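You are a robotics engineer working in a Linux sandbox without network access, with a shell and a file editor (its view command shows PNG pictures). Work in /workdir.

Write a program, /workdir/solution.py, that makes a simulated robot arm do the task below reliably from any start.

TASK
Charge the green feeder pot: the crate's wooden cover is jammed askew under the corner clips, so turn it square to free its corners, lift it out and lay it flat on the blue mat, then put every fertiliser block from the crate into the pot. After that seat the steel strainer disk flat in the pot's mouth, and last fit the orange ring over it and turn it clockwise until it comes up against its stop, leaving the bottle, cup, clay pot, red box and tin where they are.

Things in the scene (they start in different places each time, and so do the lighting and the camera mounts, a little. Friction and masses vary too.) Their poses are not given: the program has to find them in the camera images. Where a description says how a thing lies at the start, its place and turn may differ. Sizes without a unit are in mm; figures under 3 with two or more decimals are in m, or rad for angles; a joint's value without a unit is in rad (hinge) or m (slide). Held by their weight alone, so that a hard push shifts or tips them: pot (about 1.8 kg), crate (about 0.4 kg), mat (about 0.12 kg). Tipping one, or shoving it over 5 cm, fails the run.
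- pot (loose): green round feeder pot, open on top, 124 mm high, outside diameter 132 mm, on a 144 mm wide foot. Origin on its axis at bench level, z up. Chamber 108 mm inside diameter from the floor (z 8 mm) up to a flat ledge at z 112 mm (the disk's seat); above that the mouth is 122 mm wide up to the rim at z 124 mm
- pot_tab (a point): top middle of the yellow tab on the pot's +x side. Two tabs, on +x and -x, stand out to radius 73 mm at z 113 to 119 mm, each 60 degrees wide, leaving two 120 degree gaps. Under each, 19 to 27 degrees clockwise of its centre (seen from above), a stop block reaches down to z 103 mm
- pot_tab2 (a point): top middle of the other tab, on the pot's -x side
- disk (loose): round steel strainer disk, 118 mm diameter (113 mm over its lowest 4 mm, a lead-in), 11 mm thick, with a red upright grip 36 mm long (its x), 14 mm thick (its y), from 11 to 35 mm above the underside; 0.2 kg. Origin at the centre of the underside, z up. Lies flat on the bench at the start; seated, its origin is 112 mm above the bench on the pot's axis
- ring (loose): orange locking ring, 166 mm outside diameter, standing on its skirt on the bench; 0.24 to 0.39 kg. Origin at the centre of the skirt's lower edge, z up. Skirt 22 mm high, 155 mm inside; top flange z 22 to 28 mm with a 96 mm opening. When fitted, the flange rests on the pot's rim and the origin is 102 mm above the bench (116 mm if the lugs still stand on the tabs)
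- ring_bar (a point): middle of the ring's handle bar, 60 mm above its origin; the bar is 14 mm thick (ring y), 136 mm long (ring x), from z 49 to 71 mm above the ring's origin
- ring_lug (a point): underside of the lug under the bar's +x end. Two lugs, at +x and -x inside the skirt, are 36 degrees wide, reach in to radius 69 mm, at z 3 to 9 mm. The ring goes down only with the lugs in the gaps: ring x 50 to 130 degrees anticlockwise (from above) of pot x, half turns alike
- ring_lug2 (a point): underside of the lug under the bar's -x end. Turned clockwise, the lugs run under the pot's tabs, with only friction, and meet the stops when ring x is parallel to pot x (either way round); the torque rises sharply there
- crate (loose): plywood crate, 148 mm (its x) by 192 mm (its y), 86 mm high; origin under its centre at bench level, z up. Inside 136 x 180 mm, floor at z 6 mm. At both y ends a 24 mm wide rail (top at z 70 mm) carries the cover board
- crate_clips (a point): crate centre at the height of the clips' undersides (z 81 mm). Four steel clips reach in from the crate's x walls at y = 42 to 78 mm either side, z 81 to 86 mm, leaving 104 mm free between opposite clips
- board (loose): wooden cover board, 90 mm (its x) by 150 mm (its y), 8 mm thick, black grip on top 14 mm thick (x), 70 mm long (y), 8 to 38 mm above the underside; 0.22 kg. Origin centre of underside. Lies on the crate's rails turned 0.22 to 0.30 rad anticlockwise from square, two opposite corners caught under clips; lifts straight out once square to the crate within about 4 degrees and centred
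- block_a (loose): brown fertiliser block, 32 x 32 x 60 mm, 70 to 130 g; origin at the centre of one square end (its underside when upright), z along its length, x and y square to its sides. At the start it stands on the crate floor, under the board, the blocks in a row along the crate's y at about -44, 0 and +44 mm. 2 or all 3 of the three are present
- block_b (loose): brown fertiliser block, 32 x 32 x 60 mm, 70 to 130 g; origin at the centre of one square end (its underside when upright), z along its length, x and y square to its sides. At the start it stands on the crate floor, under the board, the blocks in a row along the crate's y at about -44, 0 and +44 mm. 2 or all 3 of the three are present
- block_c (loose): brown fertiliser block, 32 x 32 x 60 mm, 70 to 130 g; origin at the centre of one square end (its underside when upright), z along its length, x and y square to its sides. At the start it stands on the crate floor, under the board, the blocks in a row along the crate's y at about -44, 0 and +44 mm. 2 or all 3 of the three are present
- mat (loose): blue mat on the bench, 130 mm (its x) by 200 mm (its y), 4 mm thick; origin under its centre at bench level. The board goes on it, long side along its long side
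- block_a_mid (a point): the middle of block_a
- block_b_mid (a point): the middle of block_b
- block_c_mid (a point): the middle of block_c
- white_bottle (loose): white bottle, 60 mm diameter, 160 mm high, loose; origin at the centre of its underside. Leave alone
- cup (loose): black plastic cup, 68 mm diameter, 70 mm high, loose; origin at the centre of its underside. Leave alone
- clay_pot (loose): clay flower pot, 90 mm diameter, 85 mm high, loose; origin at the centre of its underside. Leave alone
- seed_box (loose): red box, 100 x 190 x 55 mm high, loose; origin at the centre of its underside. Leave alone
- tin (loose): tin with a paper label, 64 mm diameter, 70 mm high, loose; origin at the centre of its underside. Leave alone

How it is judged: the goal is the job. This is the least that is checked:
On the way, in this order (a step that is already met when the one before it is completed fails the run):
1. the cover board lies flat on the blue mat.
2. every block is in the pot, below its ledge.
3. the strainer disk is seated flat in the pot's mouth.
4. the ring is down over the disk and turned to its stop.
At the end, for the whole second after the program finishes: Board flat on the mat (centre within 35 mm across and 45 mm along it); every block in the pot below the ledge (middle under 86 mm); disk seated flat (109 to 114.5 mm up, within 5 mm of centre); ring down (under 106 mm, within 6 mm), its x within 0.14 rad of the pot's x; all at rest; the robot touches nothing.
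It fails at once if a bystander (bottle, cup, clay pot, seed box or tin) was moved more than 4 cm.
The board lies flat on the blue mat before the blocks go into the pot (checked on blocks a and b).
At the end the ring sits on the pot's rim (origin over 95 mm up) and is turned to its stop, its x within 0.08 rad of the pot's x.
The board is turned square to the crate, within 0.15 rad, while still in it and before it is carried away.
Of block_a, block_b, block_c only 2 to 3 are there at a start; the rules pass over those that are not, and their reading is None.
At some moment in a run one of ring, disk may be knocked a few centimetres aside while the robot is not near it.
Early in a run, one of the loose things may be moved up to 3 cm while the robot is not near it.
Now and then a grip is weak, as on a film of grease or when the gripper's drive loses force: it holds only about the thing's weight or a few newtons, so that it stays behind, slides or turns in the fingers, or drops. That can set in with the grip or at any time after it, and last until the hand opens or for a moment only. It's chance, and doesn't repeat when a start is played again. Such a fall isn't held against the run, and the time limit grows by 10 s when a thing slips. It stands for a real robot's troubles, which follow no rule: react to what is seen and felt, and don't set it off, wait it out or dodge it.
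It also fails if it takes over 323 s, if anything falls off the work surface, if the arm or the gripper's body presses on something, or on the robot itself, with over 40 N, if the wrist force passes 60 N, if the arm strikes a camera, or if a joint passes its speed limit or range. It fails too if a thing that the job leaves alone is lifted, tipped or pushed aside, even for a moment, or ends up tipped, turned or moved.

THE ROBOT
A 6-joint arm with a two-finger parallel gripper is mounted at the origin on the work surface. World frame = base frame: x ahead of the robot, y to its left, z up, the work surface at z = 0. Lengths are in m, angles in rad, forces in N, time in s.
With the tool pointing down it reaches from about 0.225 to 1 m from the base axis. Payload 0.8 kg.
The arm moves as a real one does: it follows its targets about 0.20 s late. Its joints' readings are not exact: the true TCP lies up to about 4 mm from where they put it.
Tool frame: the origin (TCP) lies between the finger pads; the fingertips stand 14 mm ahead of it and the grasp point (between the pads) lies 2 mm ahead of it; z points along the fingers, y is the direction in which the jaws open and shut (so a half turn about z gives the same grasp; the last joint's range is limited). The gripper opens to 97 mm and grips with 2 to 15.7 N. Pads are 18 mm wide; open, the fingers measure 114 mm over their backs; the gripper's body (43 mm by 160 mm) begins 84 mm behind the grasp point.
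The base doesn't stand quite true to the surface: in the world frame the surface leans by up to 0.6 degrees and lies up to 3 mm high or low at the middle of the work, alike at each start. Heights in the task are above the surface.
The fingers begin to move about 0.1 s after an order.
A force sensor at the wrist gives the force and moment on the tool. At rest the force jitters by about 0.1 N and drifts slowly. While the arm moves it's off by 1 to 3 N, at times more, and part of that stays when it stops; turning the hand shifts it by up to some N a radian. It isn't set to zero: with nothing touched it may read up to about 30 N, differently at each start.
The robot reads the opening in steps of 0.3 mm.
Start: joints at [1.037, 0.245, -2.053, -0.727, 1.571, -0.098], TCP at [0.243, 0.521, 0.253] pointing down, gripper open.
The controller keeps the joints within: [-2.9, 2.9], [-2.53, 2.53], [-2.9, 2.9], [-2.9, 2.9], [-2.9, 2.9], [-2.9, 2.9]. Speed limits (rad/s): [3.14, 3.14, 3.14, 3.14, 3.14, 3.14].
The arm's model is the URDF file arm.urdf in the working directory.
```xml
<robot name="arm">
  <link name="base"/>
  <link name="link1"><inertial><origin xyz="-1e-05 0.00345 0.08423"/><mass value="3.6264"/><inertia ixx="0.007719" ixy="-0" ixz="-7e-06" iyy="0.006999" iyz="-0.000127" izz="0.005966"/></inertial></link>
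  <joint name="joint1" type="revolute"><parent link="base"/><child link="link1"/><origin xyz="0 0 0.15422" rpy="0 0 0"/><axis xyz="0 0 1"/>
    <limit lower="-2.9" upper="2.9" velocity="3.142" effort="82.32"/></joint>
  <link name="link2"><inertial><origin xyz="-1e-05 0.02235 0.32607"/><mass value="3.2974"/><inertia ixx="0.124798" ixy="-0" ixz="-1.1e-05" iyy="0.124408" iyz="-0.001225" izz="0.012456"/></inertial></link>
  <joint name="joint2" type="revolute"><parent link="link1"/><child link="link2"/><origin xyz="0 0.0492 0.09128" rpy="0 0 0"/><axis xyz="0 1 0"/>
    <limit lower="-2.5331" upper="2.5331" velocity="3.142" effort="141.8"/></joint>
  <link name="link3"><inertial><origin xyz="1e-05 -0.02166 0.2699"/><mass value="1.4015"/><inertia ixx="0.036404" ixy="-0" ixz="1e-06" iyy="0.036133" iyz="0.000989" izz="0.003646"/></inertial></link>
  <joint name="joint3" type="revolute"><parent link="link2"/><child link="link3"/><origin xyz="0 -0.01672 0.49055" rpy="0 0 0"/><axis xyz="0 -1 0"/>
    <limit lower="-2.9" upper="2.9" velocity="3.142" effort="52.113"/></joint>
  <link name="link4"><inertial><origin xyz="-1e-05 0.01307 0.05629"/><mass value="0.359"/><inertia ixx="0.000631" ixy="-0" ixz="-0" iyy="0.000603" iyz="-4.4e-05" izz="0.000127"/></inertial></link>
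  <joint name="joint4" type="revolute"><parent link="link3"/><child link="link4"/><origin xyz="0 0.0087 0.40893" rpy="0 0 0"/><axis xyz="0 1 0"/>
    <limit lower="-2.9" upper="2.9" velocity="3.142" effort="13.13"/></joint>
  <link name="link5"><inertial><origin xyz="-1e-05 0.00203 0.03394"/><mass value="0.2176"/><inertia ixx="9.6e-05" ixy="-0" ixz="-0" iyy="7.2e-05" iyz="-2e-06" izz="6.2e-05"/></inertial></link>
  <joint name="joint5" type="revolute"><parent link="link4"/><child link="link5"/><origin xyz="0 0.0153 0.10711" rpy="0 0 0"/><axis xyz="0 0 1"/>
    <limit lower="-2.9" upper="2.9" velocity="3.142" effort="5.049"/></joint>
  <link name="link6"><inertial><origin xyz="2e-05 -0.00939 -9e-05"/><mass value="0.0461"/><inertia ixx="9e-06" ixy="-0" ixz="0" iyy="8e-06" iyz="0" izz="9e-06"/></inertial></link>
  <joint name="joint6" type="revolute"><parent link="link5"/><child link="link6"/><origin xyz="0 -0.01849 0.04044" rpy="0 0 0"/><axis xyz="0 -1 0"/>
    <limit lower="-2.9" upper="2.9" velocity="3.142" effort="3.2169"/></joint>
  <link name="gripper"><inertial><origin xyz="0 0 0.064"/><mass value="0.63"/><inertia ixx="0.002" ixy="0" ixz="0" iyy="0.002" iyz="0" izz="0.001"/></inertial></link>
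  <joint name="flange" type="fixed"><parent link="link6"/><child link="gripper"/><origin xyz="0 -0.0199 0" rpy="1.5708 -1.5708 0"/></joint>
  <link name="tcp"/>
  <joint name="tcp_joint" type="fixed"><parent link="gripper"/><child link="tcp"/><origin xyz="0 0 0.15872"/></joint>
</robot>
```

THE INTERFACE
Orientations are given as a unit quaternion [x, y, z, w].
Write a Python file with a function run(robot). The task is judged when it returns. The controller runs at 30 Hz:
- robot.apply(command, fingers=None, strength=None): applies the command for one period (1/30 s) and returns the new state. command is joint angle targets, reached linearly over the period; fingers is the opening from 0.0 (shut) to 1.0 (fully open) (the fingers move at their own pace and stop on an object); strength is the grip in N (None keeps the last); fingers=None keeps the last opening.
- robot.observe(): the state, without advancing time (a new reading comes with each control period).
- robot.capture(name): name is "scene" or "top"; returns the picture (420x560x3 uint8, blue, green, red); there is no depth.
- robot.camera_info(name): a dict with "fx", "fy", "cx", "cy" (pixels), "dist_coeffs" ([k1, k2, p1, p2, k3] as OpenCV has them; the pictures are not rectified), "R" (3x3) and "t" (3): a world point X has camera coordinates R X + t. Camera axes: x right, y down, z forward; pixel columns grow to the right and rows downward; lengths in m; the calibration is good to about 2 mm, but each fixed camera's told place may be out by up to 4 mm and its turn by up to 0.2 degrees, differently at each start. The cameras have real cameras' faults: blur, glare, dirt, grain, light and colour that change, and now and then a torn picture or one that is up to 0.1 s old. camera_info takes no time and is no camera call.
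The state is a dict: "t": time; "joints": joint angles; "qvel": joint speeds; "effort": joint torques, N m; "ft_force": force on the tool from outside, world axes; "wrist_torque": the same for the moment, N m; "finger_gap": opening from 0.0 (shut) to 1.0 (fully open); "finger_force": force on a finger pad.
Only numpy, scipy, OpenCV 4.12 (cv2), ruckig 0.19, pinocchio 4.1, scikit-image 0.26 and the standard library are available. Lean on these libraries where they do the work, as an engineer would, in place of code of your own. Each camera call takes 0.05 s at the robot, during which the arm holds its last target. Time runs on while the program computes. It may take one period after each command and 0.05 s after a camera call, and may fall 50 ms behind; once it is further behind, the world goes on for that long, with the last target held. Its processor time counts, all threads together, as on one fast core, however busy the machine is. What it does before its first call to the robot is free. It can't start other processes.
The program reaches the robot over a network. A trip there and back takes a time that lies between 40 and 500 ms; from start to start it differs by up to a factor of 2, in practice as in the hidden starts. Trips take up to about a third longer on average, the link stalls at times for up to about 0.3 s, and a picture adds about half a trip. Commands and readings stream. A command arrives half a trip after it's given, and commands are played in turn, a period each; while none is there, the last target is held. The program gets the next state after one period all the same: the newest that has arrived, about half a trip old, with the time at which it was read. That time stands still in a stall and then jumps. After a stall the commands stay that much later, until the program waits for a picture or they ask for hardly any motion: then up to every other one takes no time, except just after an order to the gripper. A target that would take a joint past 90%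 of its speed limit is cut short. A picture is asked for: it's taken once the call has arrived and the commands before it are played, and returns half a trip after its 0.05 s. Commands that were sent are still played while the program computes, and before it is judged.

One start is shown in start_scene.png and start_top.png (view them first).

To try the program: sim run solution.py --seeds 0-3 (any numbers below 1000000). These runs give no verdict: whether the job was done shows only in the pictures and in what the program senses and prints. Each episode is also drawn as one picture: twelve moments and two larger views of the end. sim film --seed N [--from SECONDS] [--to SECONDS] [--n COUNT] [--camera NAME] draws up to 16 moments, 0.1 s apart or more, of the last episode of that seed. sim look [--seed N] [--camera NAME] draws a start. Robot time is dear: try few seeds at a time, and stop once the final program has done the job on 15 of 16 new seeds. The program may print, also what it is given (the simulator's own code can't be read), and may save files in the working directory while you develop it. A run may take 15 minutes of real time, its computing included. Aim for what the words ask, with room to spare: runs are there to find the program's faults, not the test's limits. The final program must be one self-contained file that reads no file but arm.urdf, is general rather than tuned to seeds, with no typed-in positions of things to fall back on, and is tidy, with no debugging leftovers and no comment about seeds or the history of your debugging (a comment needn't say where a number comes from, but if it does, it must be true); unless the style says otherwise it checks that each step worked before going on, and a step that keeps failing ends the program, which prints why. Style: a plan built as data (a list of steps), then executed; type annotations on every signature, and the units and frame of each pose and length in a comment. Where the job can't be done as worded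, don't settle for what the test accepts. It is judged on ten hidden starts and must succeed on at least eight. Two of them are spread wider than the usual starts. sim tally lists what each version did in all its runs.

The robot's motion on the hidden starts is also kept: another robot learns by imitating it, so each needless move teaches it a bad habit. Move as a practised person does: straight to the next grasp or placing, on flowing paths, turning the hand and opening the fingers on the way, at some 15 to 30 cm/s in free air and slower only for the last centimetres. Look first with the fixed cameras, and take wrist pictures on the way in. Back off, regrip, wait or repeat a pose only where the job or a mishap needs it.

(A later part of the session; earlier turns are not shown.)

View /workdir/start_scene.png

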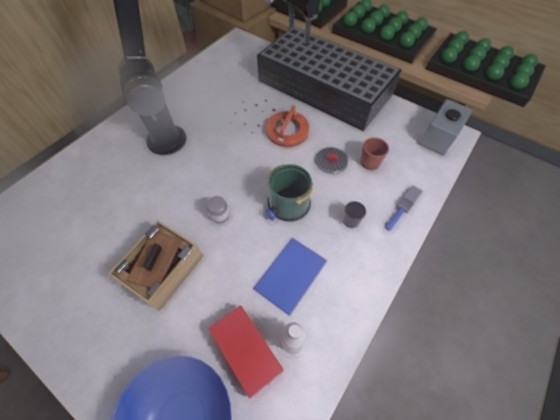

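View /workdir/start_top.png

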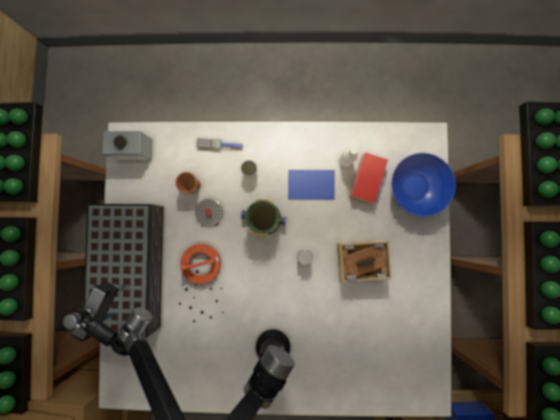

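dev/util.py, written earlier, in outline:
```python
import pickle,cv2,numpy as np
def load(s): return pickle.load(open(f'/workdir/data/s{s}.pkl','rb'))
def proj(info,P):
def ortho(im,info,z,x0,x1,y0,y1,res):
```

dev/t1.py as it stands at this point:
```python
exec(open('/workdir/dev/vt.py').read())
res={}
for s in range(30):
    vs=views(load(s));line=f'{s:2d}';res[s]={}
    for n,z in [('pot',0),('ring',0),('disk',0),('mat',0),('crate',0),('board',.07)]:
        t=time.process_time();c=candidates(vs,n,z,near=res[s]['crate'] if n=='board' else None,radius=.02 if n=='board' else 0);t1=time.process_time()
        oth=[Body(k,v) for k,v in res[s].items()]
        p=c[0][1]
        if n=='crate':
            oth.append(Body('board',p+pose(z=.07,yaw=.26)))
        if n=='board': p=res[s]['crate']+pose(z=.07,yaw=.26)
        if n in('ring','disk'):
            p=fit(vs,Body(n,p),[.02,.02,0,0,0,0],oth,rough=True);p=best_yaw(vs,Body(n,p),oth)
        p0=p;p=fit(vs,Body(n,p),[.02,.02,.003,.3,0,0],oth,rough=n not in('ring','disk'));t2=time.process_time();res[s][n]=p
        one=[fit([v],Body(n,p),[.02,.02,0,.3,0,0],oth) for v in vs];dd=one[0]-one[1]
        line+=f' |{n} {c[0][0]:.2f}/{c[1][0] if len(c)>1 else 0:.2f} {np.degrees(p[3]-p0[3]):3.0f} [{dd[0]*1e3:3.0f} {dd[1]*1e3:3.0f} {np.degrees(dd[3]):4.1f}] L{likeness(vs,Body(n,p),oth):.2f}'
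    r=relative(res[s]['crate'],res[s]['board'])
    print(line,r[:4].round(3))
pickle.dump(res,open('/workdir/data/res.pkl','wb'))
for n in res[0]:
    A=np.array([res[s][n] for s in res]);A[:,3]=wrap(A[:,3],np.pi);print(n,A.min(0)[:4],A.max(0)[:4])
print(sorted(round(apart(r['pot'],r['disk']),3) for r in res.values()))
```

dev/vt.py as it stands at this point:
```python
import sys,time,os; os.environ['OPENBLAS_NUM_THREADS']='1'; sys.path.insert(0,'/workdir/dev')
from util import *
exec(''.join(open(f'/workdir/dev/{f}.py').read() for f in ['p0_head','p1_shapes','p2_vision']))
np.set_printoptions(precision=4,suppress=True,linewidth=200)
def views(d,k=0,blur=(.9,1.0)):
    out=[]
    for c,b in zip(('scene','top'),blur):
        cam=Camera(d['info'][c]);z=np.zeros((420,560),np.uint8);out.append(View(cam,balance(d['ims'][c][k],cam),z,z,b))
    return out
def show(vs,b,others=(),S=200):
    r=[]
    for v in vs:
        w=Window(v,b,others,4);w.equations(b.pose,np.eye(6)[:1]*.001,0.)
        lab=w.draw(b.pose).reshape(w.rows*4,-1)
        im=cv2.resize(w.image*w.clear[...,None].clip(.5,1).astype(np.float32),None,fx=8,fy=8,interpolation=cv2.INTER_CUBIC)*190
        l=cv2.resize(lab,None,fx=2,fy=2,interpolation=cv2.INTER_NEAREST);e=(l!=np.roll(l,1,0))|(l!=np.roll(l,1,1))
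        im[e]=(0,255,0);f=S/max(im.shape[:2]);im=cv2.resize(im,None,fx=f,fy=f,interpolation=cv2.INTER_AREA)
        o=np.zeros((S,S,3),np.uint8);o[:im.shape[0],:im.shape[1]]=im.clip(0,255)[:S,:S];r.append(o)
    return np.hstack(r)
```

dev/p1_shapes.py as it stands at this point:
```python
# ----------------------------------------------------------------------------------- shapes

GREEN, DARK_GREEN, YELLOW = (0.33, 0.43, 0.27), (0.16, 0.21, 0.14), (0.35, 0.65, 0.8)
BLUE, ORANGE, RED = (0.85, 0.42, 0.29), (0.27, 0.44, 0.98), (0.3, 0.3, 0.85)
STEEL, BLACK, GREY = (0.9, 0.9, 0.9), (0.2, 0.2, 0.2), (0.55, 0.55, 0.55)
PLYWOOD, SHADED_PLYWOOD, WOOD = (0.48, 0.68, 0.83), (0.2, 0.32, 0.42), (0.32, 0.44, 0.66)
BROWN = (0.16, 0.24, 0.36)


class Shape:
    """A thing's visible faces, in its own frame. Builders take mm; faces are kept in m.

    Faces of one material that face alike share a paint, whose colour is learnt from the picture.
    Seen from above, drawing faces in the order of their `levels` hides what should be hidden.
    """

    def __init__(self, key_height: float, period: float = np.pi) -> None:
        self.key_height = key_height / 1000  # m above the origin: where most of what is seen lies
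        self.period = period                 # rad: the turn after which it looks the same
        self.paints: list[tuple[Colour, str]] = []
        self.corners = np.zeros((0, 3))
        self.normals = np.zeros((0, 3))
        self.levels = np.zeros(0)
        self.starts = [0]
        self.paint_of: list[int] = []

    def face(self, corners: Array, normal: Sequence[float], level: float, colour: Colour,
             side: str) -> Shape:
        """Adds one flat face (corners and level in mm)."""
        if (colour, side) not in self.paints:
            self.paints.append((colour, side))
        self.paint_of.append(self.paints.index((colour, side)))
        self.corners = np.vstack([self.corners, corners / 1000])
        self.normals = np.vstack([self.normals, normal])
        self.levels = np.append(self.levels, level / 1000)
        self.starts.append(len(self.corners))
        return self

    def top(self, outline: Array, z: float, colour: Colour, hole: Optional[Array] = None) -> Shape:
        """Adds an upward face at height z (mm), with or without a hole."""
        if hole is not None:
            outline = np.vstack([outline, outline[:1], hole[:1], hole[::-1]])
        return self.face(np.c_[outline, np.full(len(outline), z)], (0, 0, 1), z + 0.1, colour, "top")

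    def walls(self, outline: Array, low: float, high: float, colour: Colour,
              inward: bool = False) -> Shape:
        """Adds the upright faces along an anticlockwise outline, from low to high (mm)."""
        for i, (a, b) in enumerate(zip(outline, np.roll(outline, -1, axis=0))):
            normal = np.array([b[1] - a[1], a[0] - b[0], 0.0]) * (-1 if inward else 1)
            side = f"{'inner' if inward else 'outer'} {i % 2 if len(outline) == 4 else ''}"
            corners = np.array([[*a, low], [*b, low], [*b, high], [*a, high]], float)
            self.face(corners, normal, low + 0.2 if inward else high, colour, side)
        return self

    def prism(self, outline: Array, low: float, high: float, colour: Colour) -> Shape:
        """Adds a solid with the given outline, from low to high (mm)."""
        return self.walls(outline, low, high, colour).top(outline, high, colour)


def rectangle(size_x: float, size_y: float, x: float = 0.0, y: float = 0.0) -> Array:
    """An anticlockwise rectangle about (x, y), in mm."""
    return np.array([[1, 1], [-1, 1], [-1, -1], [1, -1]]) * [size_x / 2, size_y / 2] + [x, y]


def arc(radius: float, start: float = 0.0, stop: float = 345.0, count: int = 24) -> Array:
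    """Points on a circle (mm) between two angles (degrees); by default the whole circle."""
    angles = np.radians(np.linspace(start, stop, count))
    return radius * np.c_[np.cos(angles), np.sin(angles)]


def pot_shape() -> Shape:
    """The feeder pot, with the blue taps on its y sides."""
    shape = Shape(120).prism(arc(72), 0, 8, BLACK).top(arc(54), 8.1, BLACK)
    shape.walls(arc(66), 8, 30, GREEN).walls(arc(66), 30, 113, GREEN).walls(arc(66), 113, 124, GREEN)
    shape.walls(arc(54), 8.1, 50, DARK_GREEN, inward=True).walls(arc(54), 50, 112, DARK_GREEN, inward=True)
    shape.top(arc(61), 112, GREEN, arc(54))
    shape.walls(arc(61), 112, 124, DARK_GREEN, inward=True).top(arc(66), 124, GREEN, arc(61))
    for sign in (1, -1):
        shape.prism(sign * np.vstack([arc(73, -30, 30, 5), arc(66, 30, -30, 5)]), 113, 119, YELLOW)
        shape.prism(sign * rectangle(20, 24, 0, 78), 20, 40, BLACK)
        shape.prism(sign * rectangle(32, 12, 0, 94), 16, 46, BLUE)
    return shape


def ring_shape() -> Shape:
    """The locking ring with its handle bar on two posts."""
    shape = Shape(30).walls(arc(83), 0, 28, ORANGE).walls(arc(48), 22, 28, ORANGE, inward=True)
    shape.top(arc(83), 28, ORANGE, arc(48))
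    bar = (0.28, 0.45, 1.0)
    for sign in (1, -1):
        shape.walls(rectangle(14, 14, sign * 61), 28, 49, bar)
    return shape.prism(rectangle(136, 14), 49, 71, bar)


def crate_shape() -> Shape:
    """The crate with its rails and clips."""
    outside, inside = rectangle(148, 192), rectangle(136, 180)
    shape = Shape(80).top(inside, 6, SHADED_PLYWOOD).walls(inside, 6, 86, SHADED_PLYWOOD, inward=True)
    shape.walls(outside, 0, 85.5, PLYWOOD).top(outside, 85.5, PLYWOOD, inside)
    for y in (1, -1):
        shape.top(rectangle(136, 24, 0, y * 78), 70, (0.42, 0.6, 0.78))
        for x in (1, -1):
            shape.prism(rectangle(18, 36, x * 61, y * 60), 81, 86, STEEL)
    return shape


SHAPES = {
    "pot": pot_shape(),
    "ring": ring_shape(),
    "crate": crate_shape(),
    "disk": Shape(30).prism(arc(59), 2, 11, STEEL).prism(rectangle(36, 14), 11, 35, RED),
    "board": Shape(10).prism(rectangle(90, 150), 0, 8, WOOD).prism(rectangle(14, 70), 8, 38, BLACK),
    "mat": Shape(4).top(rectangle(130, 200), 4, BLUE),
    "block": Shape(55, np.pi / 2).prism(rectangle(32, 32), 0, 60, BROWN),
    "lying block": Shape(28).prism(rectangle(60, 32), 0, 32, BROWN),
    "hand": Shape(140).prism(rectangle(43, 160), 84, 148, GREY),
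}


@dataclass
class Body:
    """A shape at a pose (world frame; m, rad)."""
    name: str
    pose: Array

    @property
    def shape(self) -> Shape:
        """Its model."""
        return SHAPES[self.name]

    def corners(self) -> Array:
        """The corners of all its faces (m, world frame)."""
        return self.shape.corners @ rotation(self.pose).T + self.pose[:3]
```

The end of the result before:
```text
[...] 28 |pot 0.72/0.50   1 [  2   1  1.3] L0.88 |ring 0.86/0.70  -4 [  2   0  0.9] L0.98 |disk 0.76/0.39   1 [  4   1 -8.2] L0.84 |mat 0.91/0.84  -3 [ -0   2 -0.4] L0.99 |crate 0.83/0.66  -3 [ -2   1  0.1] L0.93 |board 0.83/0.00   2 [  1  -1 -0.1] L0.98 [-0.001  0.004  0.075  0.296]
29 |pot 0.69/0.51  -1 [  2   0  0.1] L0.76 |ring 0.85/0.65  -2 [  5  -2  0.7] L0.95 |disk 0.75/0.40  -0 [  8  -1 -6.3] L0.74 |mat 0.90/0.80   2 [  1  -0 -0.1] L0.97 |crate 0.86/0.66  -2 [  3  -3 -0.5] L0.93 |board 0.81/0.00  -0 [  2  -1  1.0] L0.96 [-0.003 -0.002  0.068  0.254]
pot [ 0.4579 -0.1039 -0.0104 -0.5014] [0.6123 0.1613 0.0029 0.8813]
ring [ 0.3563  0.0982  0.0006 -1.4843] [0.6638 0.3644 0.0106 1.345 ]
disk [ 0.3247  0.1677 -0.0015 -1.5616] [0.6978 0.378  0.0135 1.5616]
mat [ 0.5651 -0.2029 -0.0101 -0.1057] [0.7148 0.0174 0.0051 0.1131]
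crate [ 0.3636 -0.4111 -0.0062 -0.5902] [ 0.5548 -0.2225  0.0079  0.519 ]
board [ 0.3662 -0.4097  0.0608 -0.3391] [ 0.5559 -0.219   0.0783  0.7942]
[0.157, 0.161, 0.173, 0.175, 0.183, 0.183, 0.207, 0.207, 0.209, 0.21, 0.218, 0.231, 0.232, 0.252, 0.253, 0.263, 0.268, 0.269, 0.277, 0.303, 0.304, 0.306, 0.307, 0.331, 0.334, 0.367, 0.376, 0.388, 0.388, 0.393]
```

```bash
cd /workdir; cat > dev/t2.py <<'E'
exec(open('/workdir/dev/vt.py').read())
res=pickle.load(open('/workdir/data/res.pkl','rb'))
V={s:views(load(s)) for s in range(30)}
one={}
for s in V:
    for n in ('pot','ring','disk','crate','mat'):
        oth=[Body(k,v) for k,v in res[s].items() if k!=n]
        one[s,n]=[fit([v],Body(n,res[s][n]),[.02,.02,0,.3,0,0],oth) for v in V[s]]
pickle.dump(one,open('/workdir/data/one.pkl','wb'))
def cost(s,n,i):
    w=Window(V[s][i],Body(n,one[s,n][i]),[Body(k,v) for k,v in res[s].items() if k!=n],4);w.equations(one[s,n][i],np.eye(6)[:1]*.001,0.);return w.debug
for i in (0,1):
    best=[]
    for s in V:
        c=[];B=[.5,.65,.8,.95,1.1,1.25,1.4]
        for b in B:
            V[s][i].blur=b;c.append(sum(cost(s,n,i)[3] for n in('mat','crate','ring')))
        best.append(B[np.argmin(c)]);V[s][i].blur=best[-1]
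    print(best)
for n in ('pot','ring','disk','crate','mat'):
    for i in (0,1):
        C=np.median([cost(s,n,i)[1][1:1+len(SHAPES[n].paints)] for s in V],axis=0)
        print(n,i,[(p[1],tuple(c.round(2).tolist())) for p,c in zip(SHAPES[n].paints,C.astype(float))])
# mean appearance in the thing's frame
ims=[]
for n,zs in (('pot',(.03,.12)),('ring',(.028,.071)),('crate',(.086,))):
  for z in zs:
    for i in (0,1):
        g=np.arange(-.12,.12,.0005);P=np.stack([*np.meshgrid(g,-g),np.full((480,480),z)],-1);acc=[]
        for s in V:
            p=one[s,n][i];uv=V[s][i].camera.project(P@rotation(p).T+p[:3]).astype(np.float32);acc.append(cv2.remap(V[s][i].image,uv,None,cv2.INTER_CUBIC))
        im=(np.mean(acc,0)*200).clip(0,255).astype(np.uint8);im[::40,::4]=0;im[::4,::40]=0;ims.append(im)
cv2.imwrite('/tmp/a.png',np.vstack([np.hstack(ims[:4]),np.hstack(ims[4:8]),np.hstack(ims[8:]*2)]))
E
python dev/t2.py
```

View /tmp/a.png

```text
[0.95, 0.95, 0.95, 0.95, 0.8, 0.95, 0.8, 0.95, 0.95, 0.95, 0.95, 0.8, 0.95, 0.95, 0.95, 0.95, 0.95, 0.95, 0.95, 1.1, 0.8, 0.95, 0.95, 0.95, 0.95, 1.1, 0.8, 0.8, 0.95, 0.95]
[1.1, 1.1, 1.25, 1.1, 1.1, 1.25, 1.1, 1.25, 1.1, 1.1, 1.1, 1.1, 1.1, 1.25, 1.1, 1.1, 1.25, 1.25, 1.1, 1.1, 1.1, 1.25, 1.1, 1.1, 1.25, 1.1, 1.25, 1.25, 1.1, 1.1]
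pot 0 [('outer ', (0.27, 0.29, 0.23)), ('top', (0.2, 0.22, 0.21)), ('outer ', (0.45, 0.47, 0.42)), ('inner ', (0.24, 0.27, 0.22)), ('top', (0.48, 0.55, 0.44)), ('outer ', (0.43, 0.64, 0.72)), ('top', (0.72, 0.92, 1.02)), ('outer 0', (0.2, 0.2, 0.2)), ('outer 1', (0.28, 0.21, 0.2)), ('outer 0', (0.54, 0.45, 0.43)), ('outer 1', (0.58, 0.43, 0.4)), ('top', (0.74, 0.54, 0.47))]
pot 1 [('outer ', (0.2, 0.2, 0.19)), ('top', (0.12, 0.14, 0.13)), ('outer ', (0.42, 0.48, 0.39)), ('inner ', (0.2, 0.23, 0.18)), ('top', (0.39, 0.48, 0.32)), ('outer ', (0.35, 0.65, 0.81)), ('top', (0.43, 0.77, 0.99)), ('outer 0', (0.2, 0.2, 0.2)), ('outer 1', (0.19, 0.16, 0.14)), ('outer 0', (0.65, 0.08, -0.07)), ('outer 1', (0.81, 0.37, 0.24)), ('top', (0.73, 0.6, 0.55))]
ring 0 [('outer ', (0.39, 0.46, 0.68)), ('inner ', (-0.29, -0.19, 0.17)), ('top', (0.44, 0.57, 1.0)), ('outer 0', (0.37, 0.43, 0.69)), ('outer 1', (0.34, 0.4, 0.66)), ('top', (0.47, 0.57, 0.98))]
ring 1 [('outer ', (0.42, 0.41, 0.49)), ('inner ', (-1.01, -1.05, -0.8)), ('top', (0.36, 0.52, 1.01)), ('outer 0', (0.47, 0.5, 0.65)), ('outer 1', (0.53, 0.6, 0.76)), ('top', (0.34, 0.5, 1.03))]
disk 0 [('outer ', (0.58, 0.58, 0.58)), ('top', (0.56, 0.55, 0.56)), ('outer 0', (0.32, 0.32, 0.61)), ('outer 1', (0.4, 0.38, 0.59)), ('top', (0.45, 0.44, 0.79))]
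disk 1 [('outer ', (0.55, 0.56, 0.54)), ('top', (0.7, 0.66, 0.65)), ('outer 0', (0.32, 0.32, 0.71)), ('outer 1', (0.36, 0.37, 0.75)), ('top', (0.36, 0.35, 0.82))]
crate 0 [('top', (0.21, 0.3, 0.37)), ('inner 0', (0.15, 0.22, 0.33)), ('inner 1', (0.31, 0.39, 0.48)), ('outer 0', (0.48, 0.68, 0.83)), ('outer 1', (0.54, 0.62, 0.67)), ('top', (0.88, 1.0, 1.09)), ('top', (0.49, 0.6, 0.71)), ('outer 0', (0.47, 0.42, 0.45)), ('outer 1', (0.57, 0.63, 0.66)), ('top', (0.82, 0.81, 0.83))]
crate 1 [('top', (0.19, 0.28, 0.35)), ('inner 0', (0.3, 0.39, 0.51)), ('inner 1', (0.37, 0.47, 0.56)), ('outer 0', (0.65, 0.74, 0.78)), ('outer 1', (0.48, 0.68, 0.83)), ('top', (0.68, 0.86, 1.0)), ('top', (0.4, 0.54, 0.67)), ('outer 0', (0.67, 0.6, 0.66)), ('outer 1', (0.87, 0.79, 0.74)), ('top', (0.92, 0.84, 0.82))]
mat 0 [('top', (0.91, 0.56, 0.44))]
mat 1 [('top', (0.9, 0.49, 0.37))]
```

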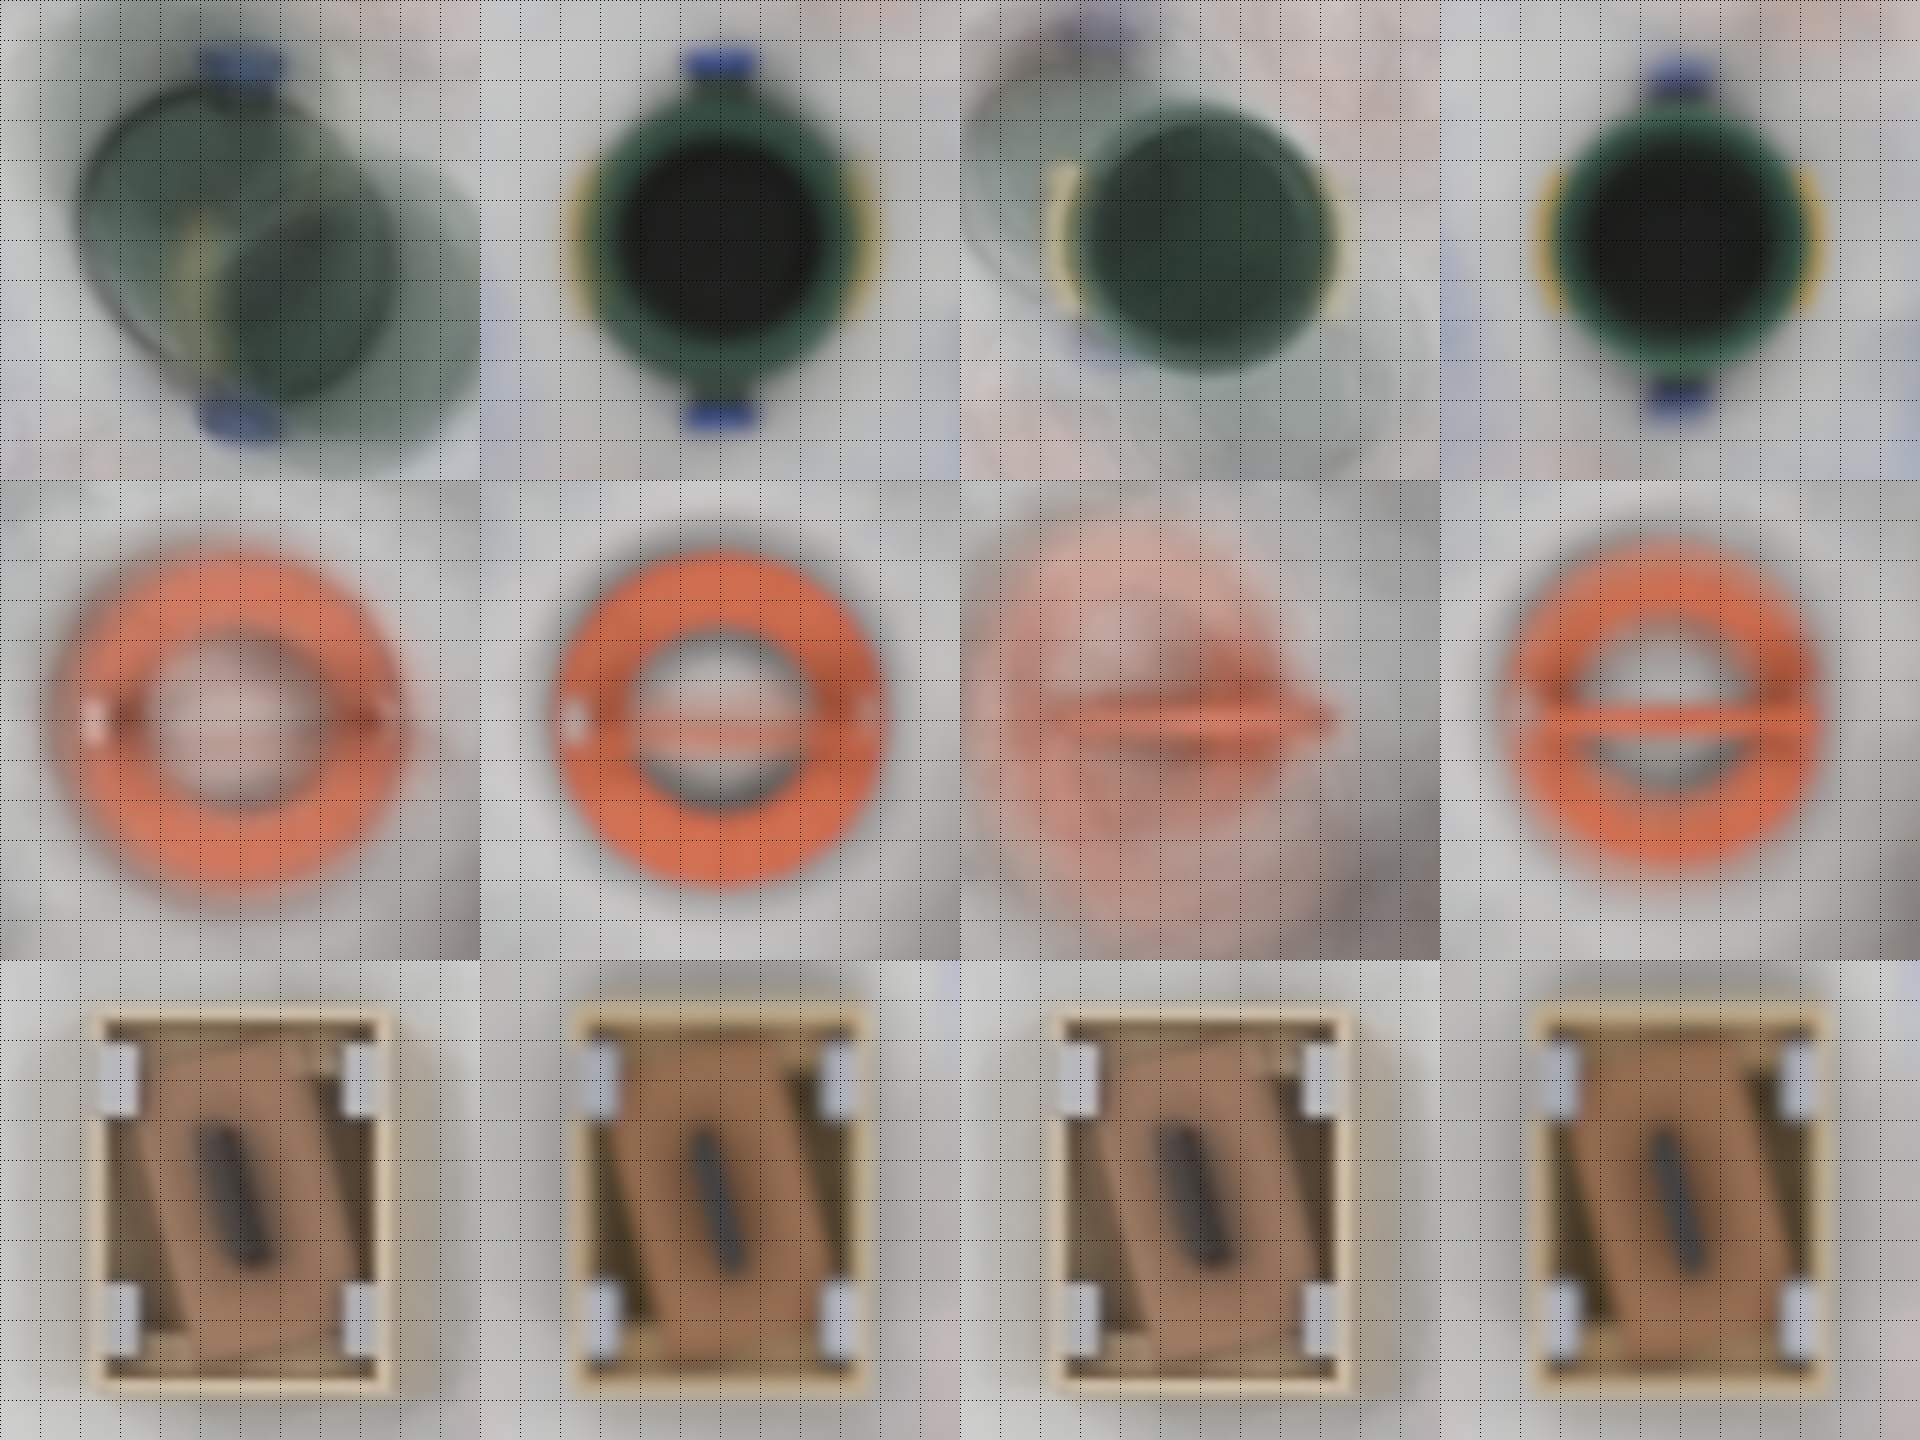

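```bash
cd /workdir; cat >> dev/p2_vision.py <<'E'
E
cat > dev/p3_kin.py <<'E'
# -------------------------------------------------------------------------------------- arm

MODEL = pin.buildModelFromUrdf("arm.urdf")
DATA = MODEL.createData()
TCP = MODEL.getFrameId("tcp")
TCP_TO_HAND = pin.SE3(np.diag([1.0, -1.0, -1.0]), np.array([0.0, 0.0, 0.002]))
LINK_RADII = (0.075, 0.085, 0.075, 0.05, 0.028)  # m, from each joint to the next


def hand_pose(joints: Array, near_yaw: float) -> Array:
    """The hand's pose (world frame) at the given joint angles (rad)."""
    pin.framesForwardKinematics(MODEL, DATA, joints)
    hand = DATA.oMf[TCP] * TCP_TO_HAND
    return to_pose(hand.translation, hand.rotation, near_yaw)


def solve_joints(hand: Array, joints: Array) -> Array:
    """The joint angles (rad) near the given ones that put the hand at a pose (world frame)."""
    goal = pin.SE3(rotation(hand), hand[:3]) * TCP_TO_HAND.inverse()
    for _ in range(3):
        jacobian = pin.computeFrameJacobian(MODEL, DATA, joints, TCP, pin.LOCAL)
        error = pin.log6(pin.updateFramePlacement(MODEL, DATA, TCP).actInv(goal)).vector
        joints = joints + np.linalg.solve(jacobian, error)
    return joints


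def robot_masks(camera: Camera, size: tuple[int, int], joints: Array, gap: float) -> tuple[Array, Array]:
    """The pixels covered by the arm's links, and by the hand with its fingers `gap` (m) apart."""
    hand = hand_pose(joints, 0.0)
    chain = [DATA.oMi[i].translation.copy() for i in range(1, 7)]
    wrist = [compose(hand, pose(z=z))[:3] for z in (0.15, 0.205)]
    arm_mask, hand_mask = np.zeros(size, np.uint8), np.zeros(size, np.uint8)
    ball = np.c_[arc(1.0, 0, 330, 12), np.zeros(12)] @ camera.turn

    def cover(mask: Array, points: Array) -> None:
        pixels = camera.project(points).clip(-2000, 2000)
        cv2.fillConvexPoly(mask, cv2.convexHull(np.rint(pixels).astype(np.int32)), 1)

    for a, b, radius in [*zip(chain, chain[1:], LINK_RADII), (*wrist, 0.026)]:
        cover(arm_mask, np.vstack([a + radius * ball, b + radius * ball]))
    cover(hand_mask, Body("hand", hand).corners())
    for side in (1, -1):
        finger = [np.c_[rectangle(0.018, thick, 0, side * (gap + thick) / 2), np.full(4, z)]
                  for thick, z in ((0.008, -0.012), (0.018, 0.084))]
        cover(hand_mask, np.vstack(finger) @ rotation(hand).T + hand[:3])
    return arm_mask, cv2.dilate(hand_mask, cv2.getStructuringElement(cv2.MORPH_ELLIPSE, (5, 5)))


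E
sed -i "s/'p2_vision'\]/'p2_vision','p3_kin']/; s/blur=(.9,1.0)/blur=(.92,1.15)/" dev/vt.py
cat > dev/t3.py <<'E'
exec(open('/workdir/dev/vt.py').read())
d=pickle.load(open('/workdir/data/explore.pkl','rb'))
S=[]
for sh in d['shots']:
    vs=[]
    for c,b in (('scene',.92),('top',1.15)):
        cam=Camera(d['info'][c]);vs.append(View(cam,balance(sh[c],cam),*robot_masks(cam,(420,560),sh['st']['joints'],sh['st']['finger_gap']*.097),b))
    S.append((vs,hand_pose(sh['st']['joints'],0)))
def mk(x): SHAPES['hand']=Shape(140).prism(rectangle(x[0],x[1],x[4],x[5]),x[2],x[3],GREY)
def run(x,verbose=False):
    mk(x);tot=0;ims=[]
    for vs,h in S[1:]:
        ps=[fit([v],Body('hand',h),[.01,.01,0,0,0,0],rough=True) for v in vs]
        if verbose: print(h[:4],[(p-h)[:2]*1e3 for p in ps]); ims.append(np.hstack([show([v],Body('hand',p),S=330) for v,p in zip(vs,ps)]))
        for v,p in zip(vs,ps):
            w=Window(v,Body('hand',p),[],4);w.equations(p,np.eye(6)[:1]*.001,0.);tot+=w.debug[3]
    if verbose: cv2.imwrite('/tmp/a.png',np.vstack([np.hstack((ims+ims)[i*3:i*3+3]) for i in range(3)]))
    return tot
x=np.array([43,160,84,148,0,0.]);best=run(x)
for st in (4,2,1):
    for k in (3,0,1,2):
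        for sg in (1,-1):
            while True:
                y=x.copy();y[k]+=sg*st;c=run(y)
                if c<best: best,x=c,y
                else: break
    print(x,best)
run(x,True)
E
python dev/t3.py
```

View /tmp/a.png

```text
[ 39. 160.  80. 152.   0.   0.] 25193.853607177734
[ 39. 160.  80. 154.   0.   0.] 24697.683319091797
[ 39. 160.  81. 154.   0.   0.] 24628.337127685547
[0.5    0.3    0.198  0.6351] [array([-6.2343, 14.0764]), array([-0.8897,  4.5167])]
[ 0.5    0.08   0.198 -0.065] [array([-7.0433, 11.653 ]), array([0.266 , 3.6989])]
[ 0.5   -0.3    0.198 -0.865] [array([-7.3552,  3.5861]), array([ 0.0443, -3.4915])]
[ 0.5    -0.3     0.198   0.1348] [array([-6.3334,  4.2446]), array([ 1.5594, -4.1169])]
[ 0.3    -0.15    0.198   0.1351] [array([-10.0699,   6.7508]), array([-0.7754, -1.2943])]
[ 0.3    -0.15    0.0581  0.1351] [array([-8.6956,  6.0639]), array([ 0.0534, -1.4331])]
[ 0.2998 -0.1498  0.058  -1.2649] [array([-8.0617,  5.0386]), array([-0.3206, -2.0948])]
[ 0.3001 -0.15    0.0125 -1.2664] [array([-8.3661,  5.0222]), array([-0.3587, -0.9497])]
```

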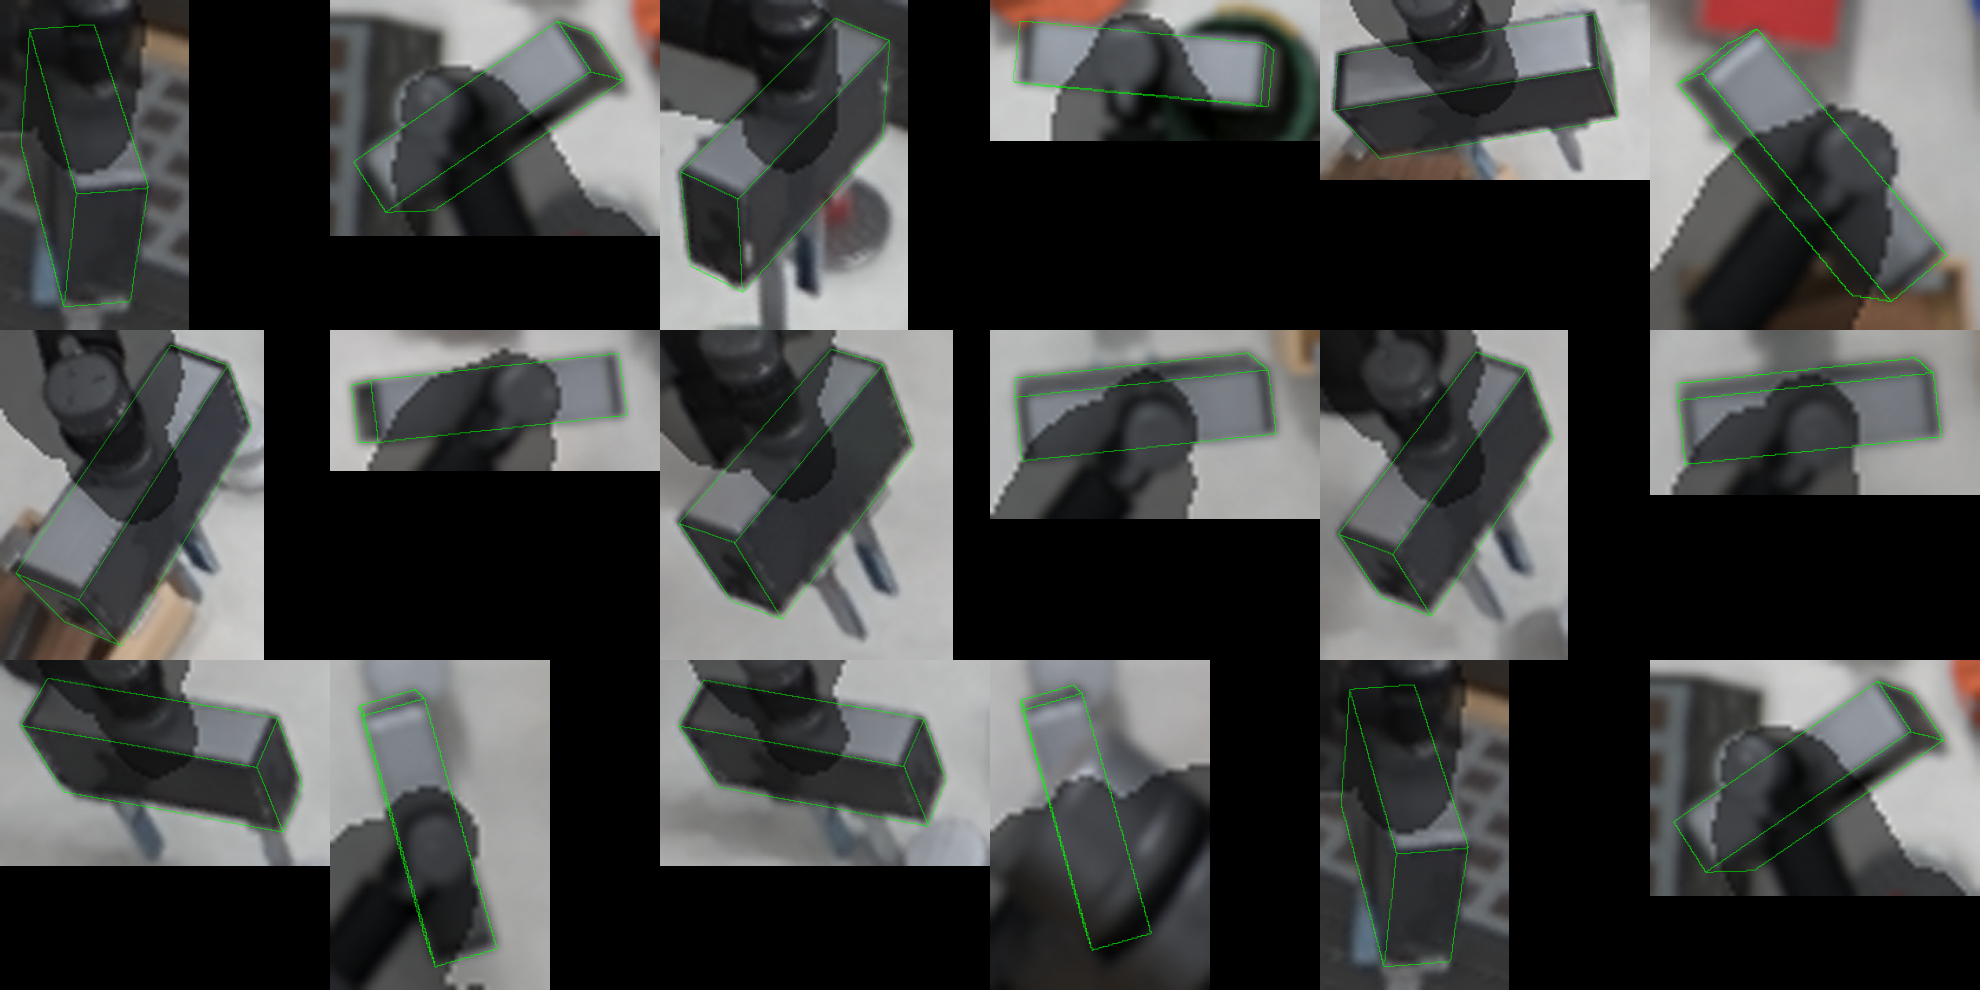

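```bash
cd /workdir; python - <<'E'
s=open('dev/p3_kin.py').read()
s=s.replace('''LINK_RADII = (0.075, 0.085, 0.075, 0.05, 0.028)  # m, from each joint to the next
''','''LINK_RADII = (0.075, 0.07, 0.055, 0.028, 0.024)     # m, from each joint to the next
MOTOR_RADII = (0.07, 0.1, 0.105, 0.07, 0.03, 0.03)  # m, round each joint
''').replace("for z in (0.15, 0.205)]","for z in (0.17, 0.205)]").replace("[*zip(chain, chain[1:], LINK_RADII), (*wrist, 0.026)]","[*zip(chain, chain[1:], LINK_RADII), *zip(chain, chain, MOTOR_RADII), (*wrist, 0.024)]")
s+='''PERIOD = 1 / 30
FULL_OPENING = 0.097  # m
GRIP_FORCE = 15.7     # N
WRIST_RANGE = 2.8     # rad, either way, for the last joint
FREE, NEAR, CLOSE = 0.28, 0.14, 0.04  # m/s: in free air, beside things, for the last centimetre
TURN_RATE = 1.3                       # rad/s
BLEND = np.hanning(15)[1:-1] / np.hanning(15).sum()  # smooths straight legs into one flowing path


class Contact(Mishap):
    """The hand, or what it holds, met something."""


class Arm:
    """Streams hand poses (world frame) to the robot. Successive moves blend into each other."""

    def __init__(self, robot: Any) -> None:
        self.robot = robot
        self.state = robot.observe()
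        self.joints = np.array(self.state["joints"])
        self.command = hand_pose(self.joints, self.joints[0] - self.joints[5])
        self.recent = deque([self.command] * len(BLEND), maxlen=len(BLEND))
        self.wrenches = deque([self.read_wrench()], maxlen=30)
        self.opening = FULL_OPENING           # m, as ordered
        self.held_width: Optional[float] = None  # m, while something is in the fingers

    @property
    def goal(self) -> Array:
        """Where the moves so far lead."""
        return self.recent[-1]

    @property
    def actual(self) -> Array:
        """The hand's pose by the newest joint readings."""
        return hand_pose(self.state["joints"], self.command[YAW])

    @property
    def gap(self) -> float:
        """The fingers' opening (m) by the newest reading."""
        return self.state["finger_gap"] * FULL_OPENING

    def read_wrench(self) -> Array:
        """The newest force (N) and moment (N m) reading, world axes, not zeroed."""
        return np.r_[self.state["ft_force"], self.state["wrist_torque"]]

    def wrench(self, count: int = 2) -> Array:
        """The mean of the newest few force and moment readings."""
        return np.mean(list(self.wrenches)[-count:], axis=0)

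    def tick(self, setpoint: Array) -> None:
        """Sends one period's command."""
        self.recent.append(setpoint)
        self.command = BLEND @ np.array(self.recent)
        self.joints = solve_joints(self.command, self.joints)
        self.state = self.robot.apply(self.joints, self.opening / FULL_OPENING, GRIP_FORCE)
        self.wrenches.append(self.read_wrench())

    def wait(self, seconds: float) -> None:
        """Keeps the goal for a while."""
        for _ in range(round(seconds / PERIOD)):
            self.tick(self.goal)

    def move(self, goal: Array, speed: float, touched: Optional[Callable[[], bool]] = None,
             stop: bool = False, turn_rate: float = TURN_RATE) -> None:
        """Heads straight for a pose at `speed` (m/s), and comes to rest there if `stop` is set.

        Raises Contact as soon as `touched` says so, and Mishap if the held thing is lost.
        """
        start = self.goal
        seconds = max(np.linalg.norm((goal - start)[:3]) / speed, np.linalg.norm((goal - start)[3:]) / turn_rate)
        setpoints = list(np.linspace(start, goal, max(1, round(seconds / PERIOD)) + 1)[1:])
        for setpoint in setpoints + [goal] * (len(BLEND) - 1) * stop:
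            self.tick(setpoint)
            self.watch(touched)

    def watch(self, touched: Optional[Callable[[], bool]]) -> None:
        """Ends the move on contact, or if the fingers have closed on nothing."""
        if touched is not None and touched():
            self.give_way()
            raise Contact("met something on the way")
        if self.held_width is not None and self.gap < self.held_width - 0.006:
            self.held_width = None
            self.wait(len(BLEND) * PERIOD)
            raise Mishap("it slipped out of the fingers")

    def give_way(self) -> None:
        """Takes the command back to where the hand really is, which takes the load off."""
        for setpoint in np.linspace(self.command, self.actual, 3)[1:]:
            self.recent.extend([setpoint] * len(BLEND))
            self.tick(setpoint)

    def pressing(self, limit: float) -> Callable[[], bool]:
        """A test for the upward force on the hand having grown by `limit` (N) from now."""
        before = self.wrench(8)[Z]
        return lambda: self.wrench()[Z] - before > limit

    def reachable_yaw(self, hand: Array, period: float = np.pi, turn: float = 0.0) -> float:
        """Of the yaws a period apart, the nearest one that leaves the wrist room for `turn` (rad)."""
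        bearing = np.arctan2(hand[Y], hand[X])
        yaws = self.goal[YAW] + wrap(hand[YAW] - self.goal[YAW], period) + period * np.arange(-2, 3)
        yaws = yaws[np.maximum(abs(yaws - bearing), abs(yaws + turn - bearing)) < WRIST_RANGE - 0.1]
        return float(min(yaws, key=lambda yaw: abs(yaw - self.goal[YAW]) + 0.3 * abs(yaw - bearing)))


'''
open('dev/p3_kin.py','w').write(s)
s=open('dev/p1_shapes.py').read()
s=s.replace('''Shape(140).prism(rectangle(43, 160), 84, 148, GREY),''','''hand_shape(),''').replace('''SHAPES = {''','''def hand_shape() -> Shape:
    """The gripper's body, above the grasp point: a grey box with black ends."""
    return Shape(140).prism(rectangle(40, 160), 88, 161, BLACK).top(rectangle(40, 148), 161.1, GREY)


SHAPES = {''')
s=s.replace('''rectangle(20, 24, 0, 78), 20, 40''','''rectangle(22, 18, 0, 75), 22, 40''').replace("rectangle(32, 12, 0, 94), 16, 46","rectangle(32, 12, 0, 89), 22, 40")
s=s.replace('''        shape.walls(rectangle(14, 14, sign * 61), 28, 49, bar)
''','''        shape.top(rectangle(8, 20, sign * 73), 28.1, STEEL).walls(rectangle(14, 14, sign * 61), 28, 49, bar)
''')
open('dev/p1_shapes.py','w').write(s)
E
cat > dev/logwrap.py <<'E'


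# ---- development logging
import pickle as _pickle, time as _time
class _Log:
    def __init__(s, r): s.r=r; s.d={'info':{c:r.camera_info(c) for c in ('scene','top')},'shots':[],'log':[],'notes':[]}
    def apply(s,q,f=None,st=None):
        o=s.r.apply(q,f,st); s.d['log'].append((np.array(q),f,o)); return o
    def observe(s): return s.r.observe()
    def camera_info(s,c): return s.r.camera_info(c)
    def capture(s,c):
        im=s.r.capture(c); s.d['shots'].append((c,im,s.r.observe())); return im
_run=run
def run(robot):
    global LOG
    LOG=L=_Log(robot)
    try: _run(L)
    finally:
        k=int(abs(L.d['info']['top']['t'][0])*1e7); _pickle.dump(L.d,open(f'data/r_{k}.pkl','wb')); print('saved',k)
E
cat > dev/go.sh <<'E'
#!/bin/bash
# go.sh program seeds prefix
cd /workdir; sim run $1 --seeds $2 > /tmp/g.txt; cat /tmp/g.txt | grep -v '^    saved'
python - $3 <<'P'
import re,os,sys
for blk in re.split(r'(?m)^(?=seed \d+:)',open('/tmp/g.txt').read()):
    m=re.match(r'seed (\d+):.*?saved (\d+)',blk,re.S)
    if m: os.rename(f'data/r_{m[2]}.pkl',f'data/{sys.argv[1]}{m[1]}.pkl')
P
E
chmod +x dev/go.sh
cat > dev/probe_body.py <<'E'
def run(robot):
    arm=Arm(robot); arm.opening=0.004
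    for x,y,yaw in [(.45,.3,1.2),(.68,-.05,1.4),(.3,-.05,.2),(.52,-.42,-.6)]:
        k=int(abs(robot.camera_info('top')['t'][0])*1e7)
        x,y=SPOTS[k].pop(0)
        p=pose(x,y,.2,yaw)
        arm.move(at_height(arm.goal,.2),FREE);arm.move(p,FREE);arm.move(at_height(p,.05),FREE);arm.move(at_height(p,.024),.08,stop=True);arm.wait(.3)
        robot.capture('top');robot.capture('scene')
        try: arm.move(at_height(p,0),.008,arm.pressing(1.5),stop=True)
        except Contact: print('touch',x,y,round((arm.actual[2]-.012)*1e3,2))
    arm.move(at_height(arm.goal,.06),FREE,stop=True)
E
python - <<'E'
import sys; sys.path.insert(0,'dev')
from util import *
# free spots read off the rectified views (tile px -> world)
w=lambda c,r:(round(1-.003*r,3),round(.55-.003*c,3))
S={7:[w(65,150),w(245,150),w(200,255),w(350,165)],10:[w(130,110),w(195,200),w(200,255),w(300,215)],21:[w(120,215),w(150,105),w(230,250),w(330,235)],24:[w(110,95),w(220,160),w(160,240),w(340,250)]}
SP={int(abs(load(s)['info']['top']['t'][0])*1e7):v for s,v in S.items()};print(SP)
open('dev/probe.py','w').write(''.join(open(f'dev/{f}.py').read() for f in ['p0_head','p1_shapes','p2_vision','p3_kin'])+f'SPOTS={SP}\n'+open('dev/probe_body.py').read()+open('dev/logwrap.py').read())
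ims=[]
for s,v in S.items():
    d=load(s); o=ortho(d['ims']['top'][0],d['info']['top'],0.03,0.1,1.0,-0.65,0.55,0.003)
    for x,y in v: cv2.circle(o,(int((.55-y)/.003),int((1-x)/.003)),28,(0,0,255))
    ims.append(o)
cv2.imwrite('/tmp/a.png',np.hstack(ims))
E
```

View /tmp/a.png

```text
{519425: [(0.55, 0.355), (0.55, -0.185), (0.235, -0.05), (0.505, -0.5)], 102656: [(0.67, 0.16), (0.4, -0.035), (0.235, -0.05), (0.355, -0.35)], 793979: [(0.355, 0.19), (0.685, 0.1), (0.25, -0.14), (0.295, -0.44)], 601478: [(0.715, 0.22), (0.52, -0.11), (0.28, 0.07), (0.25, -0.47)]}
```

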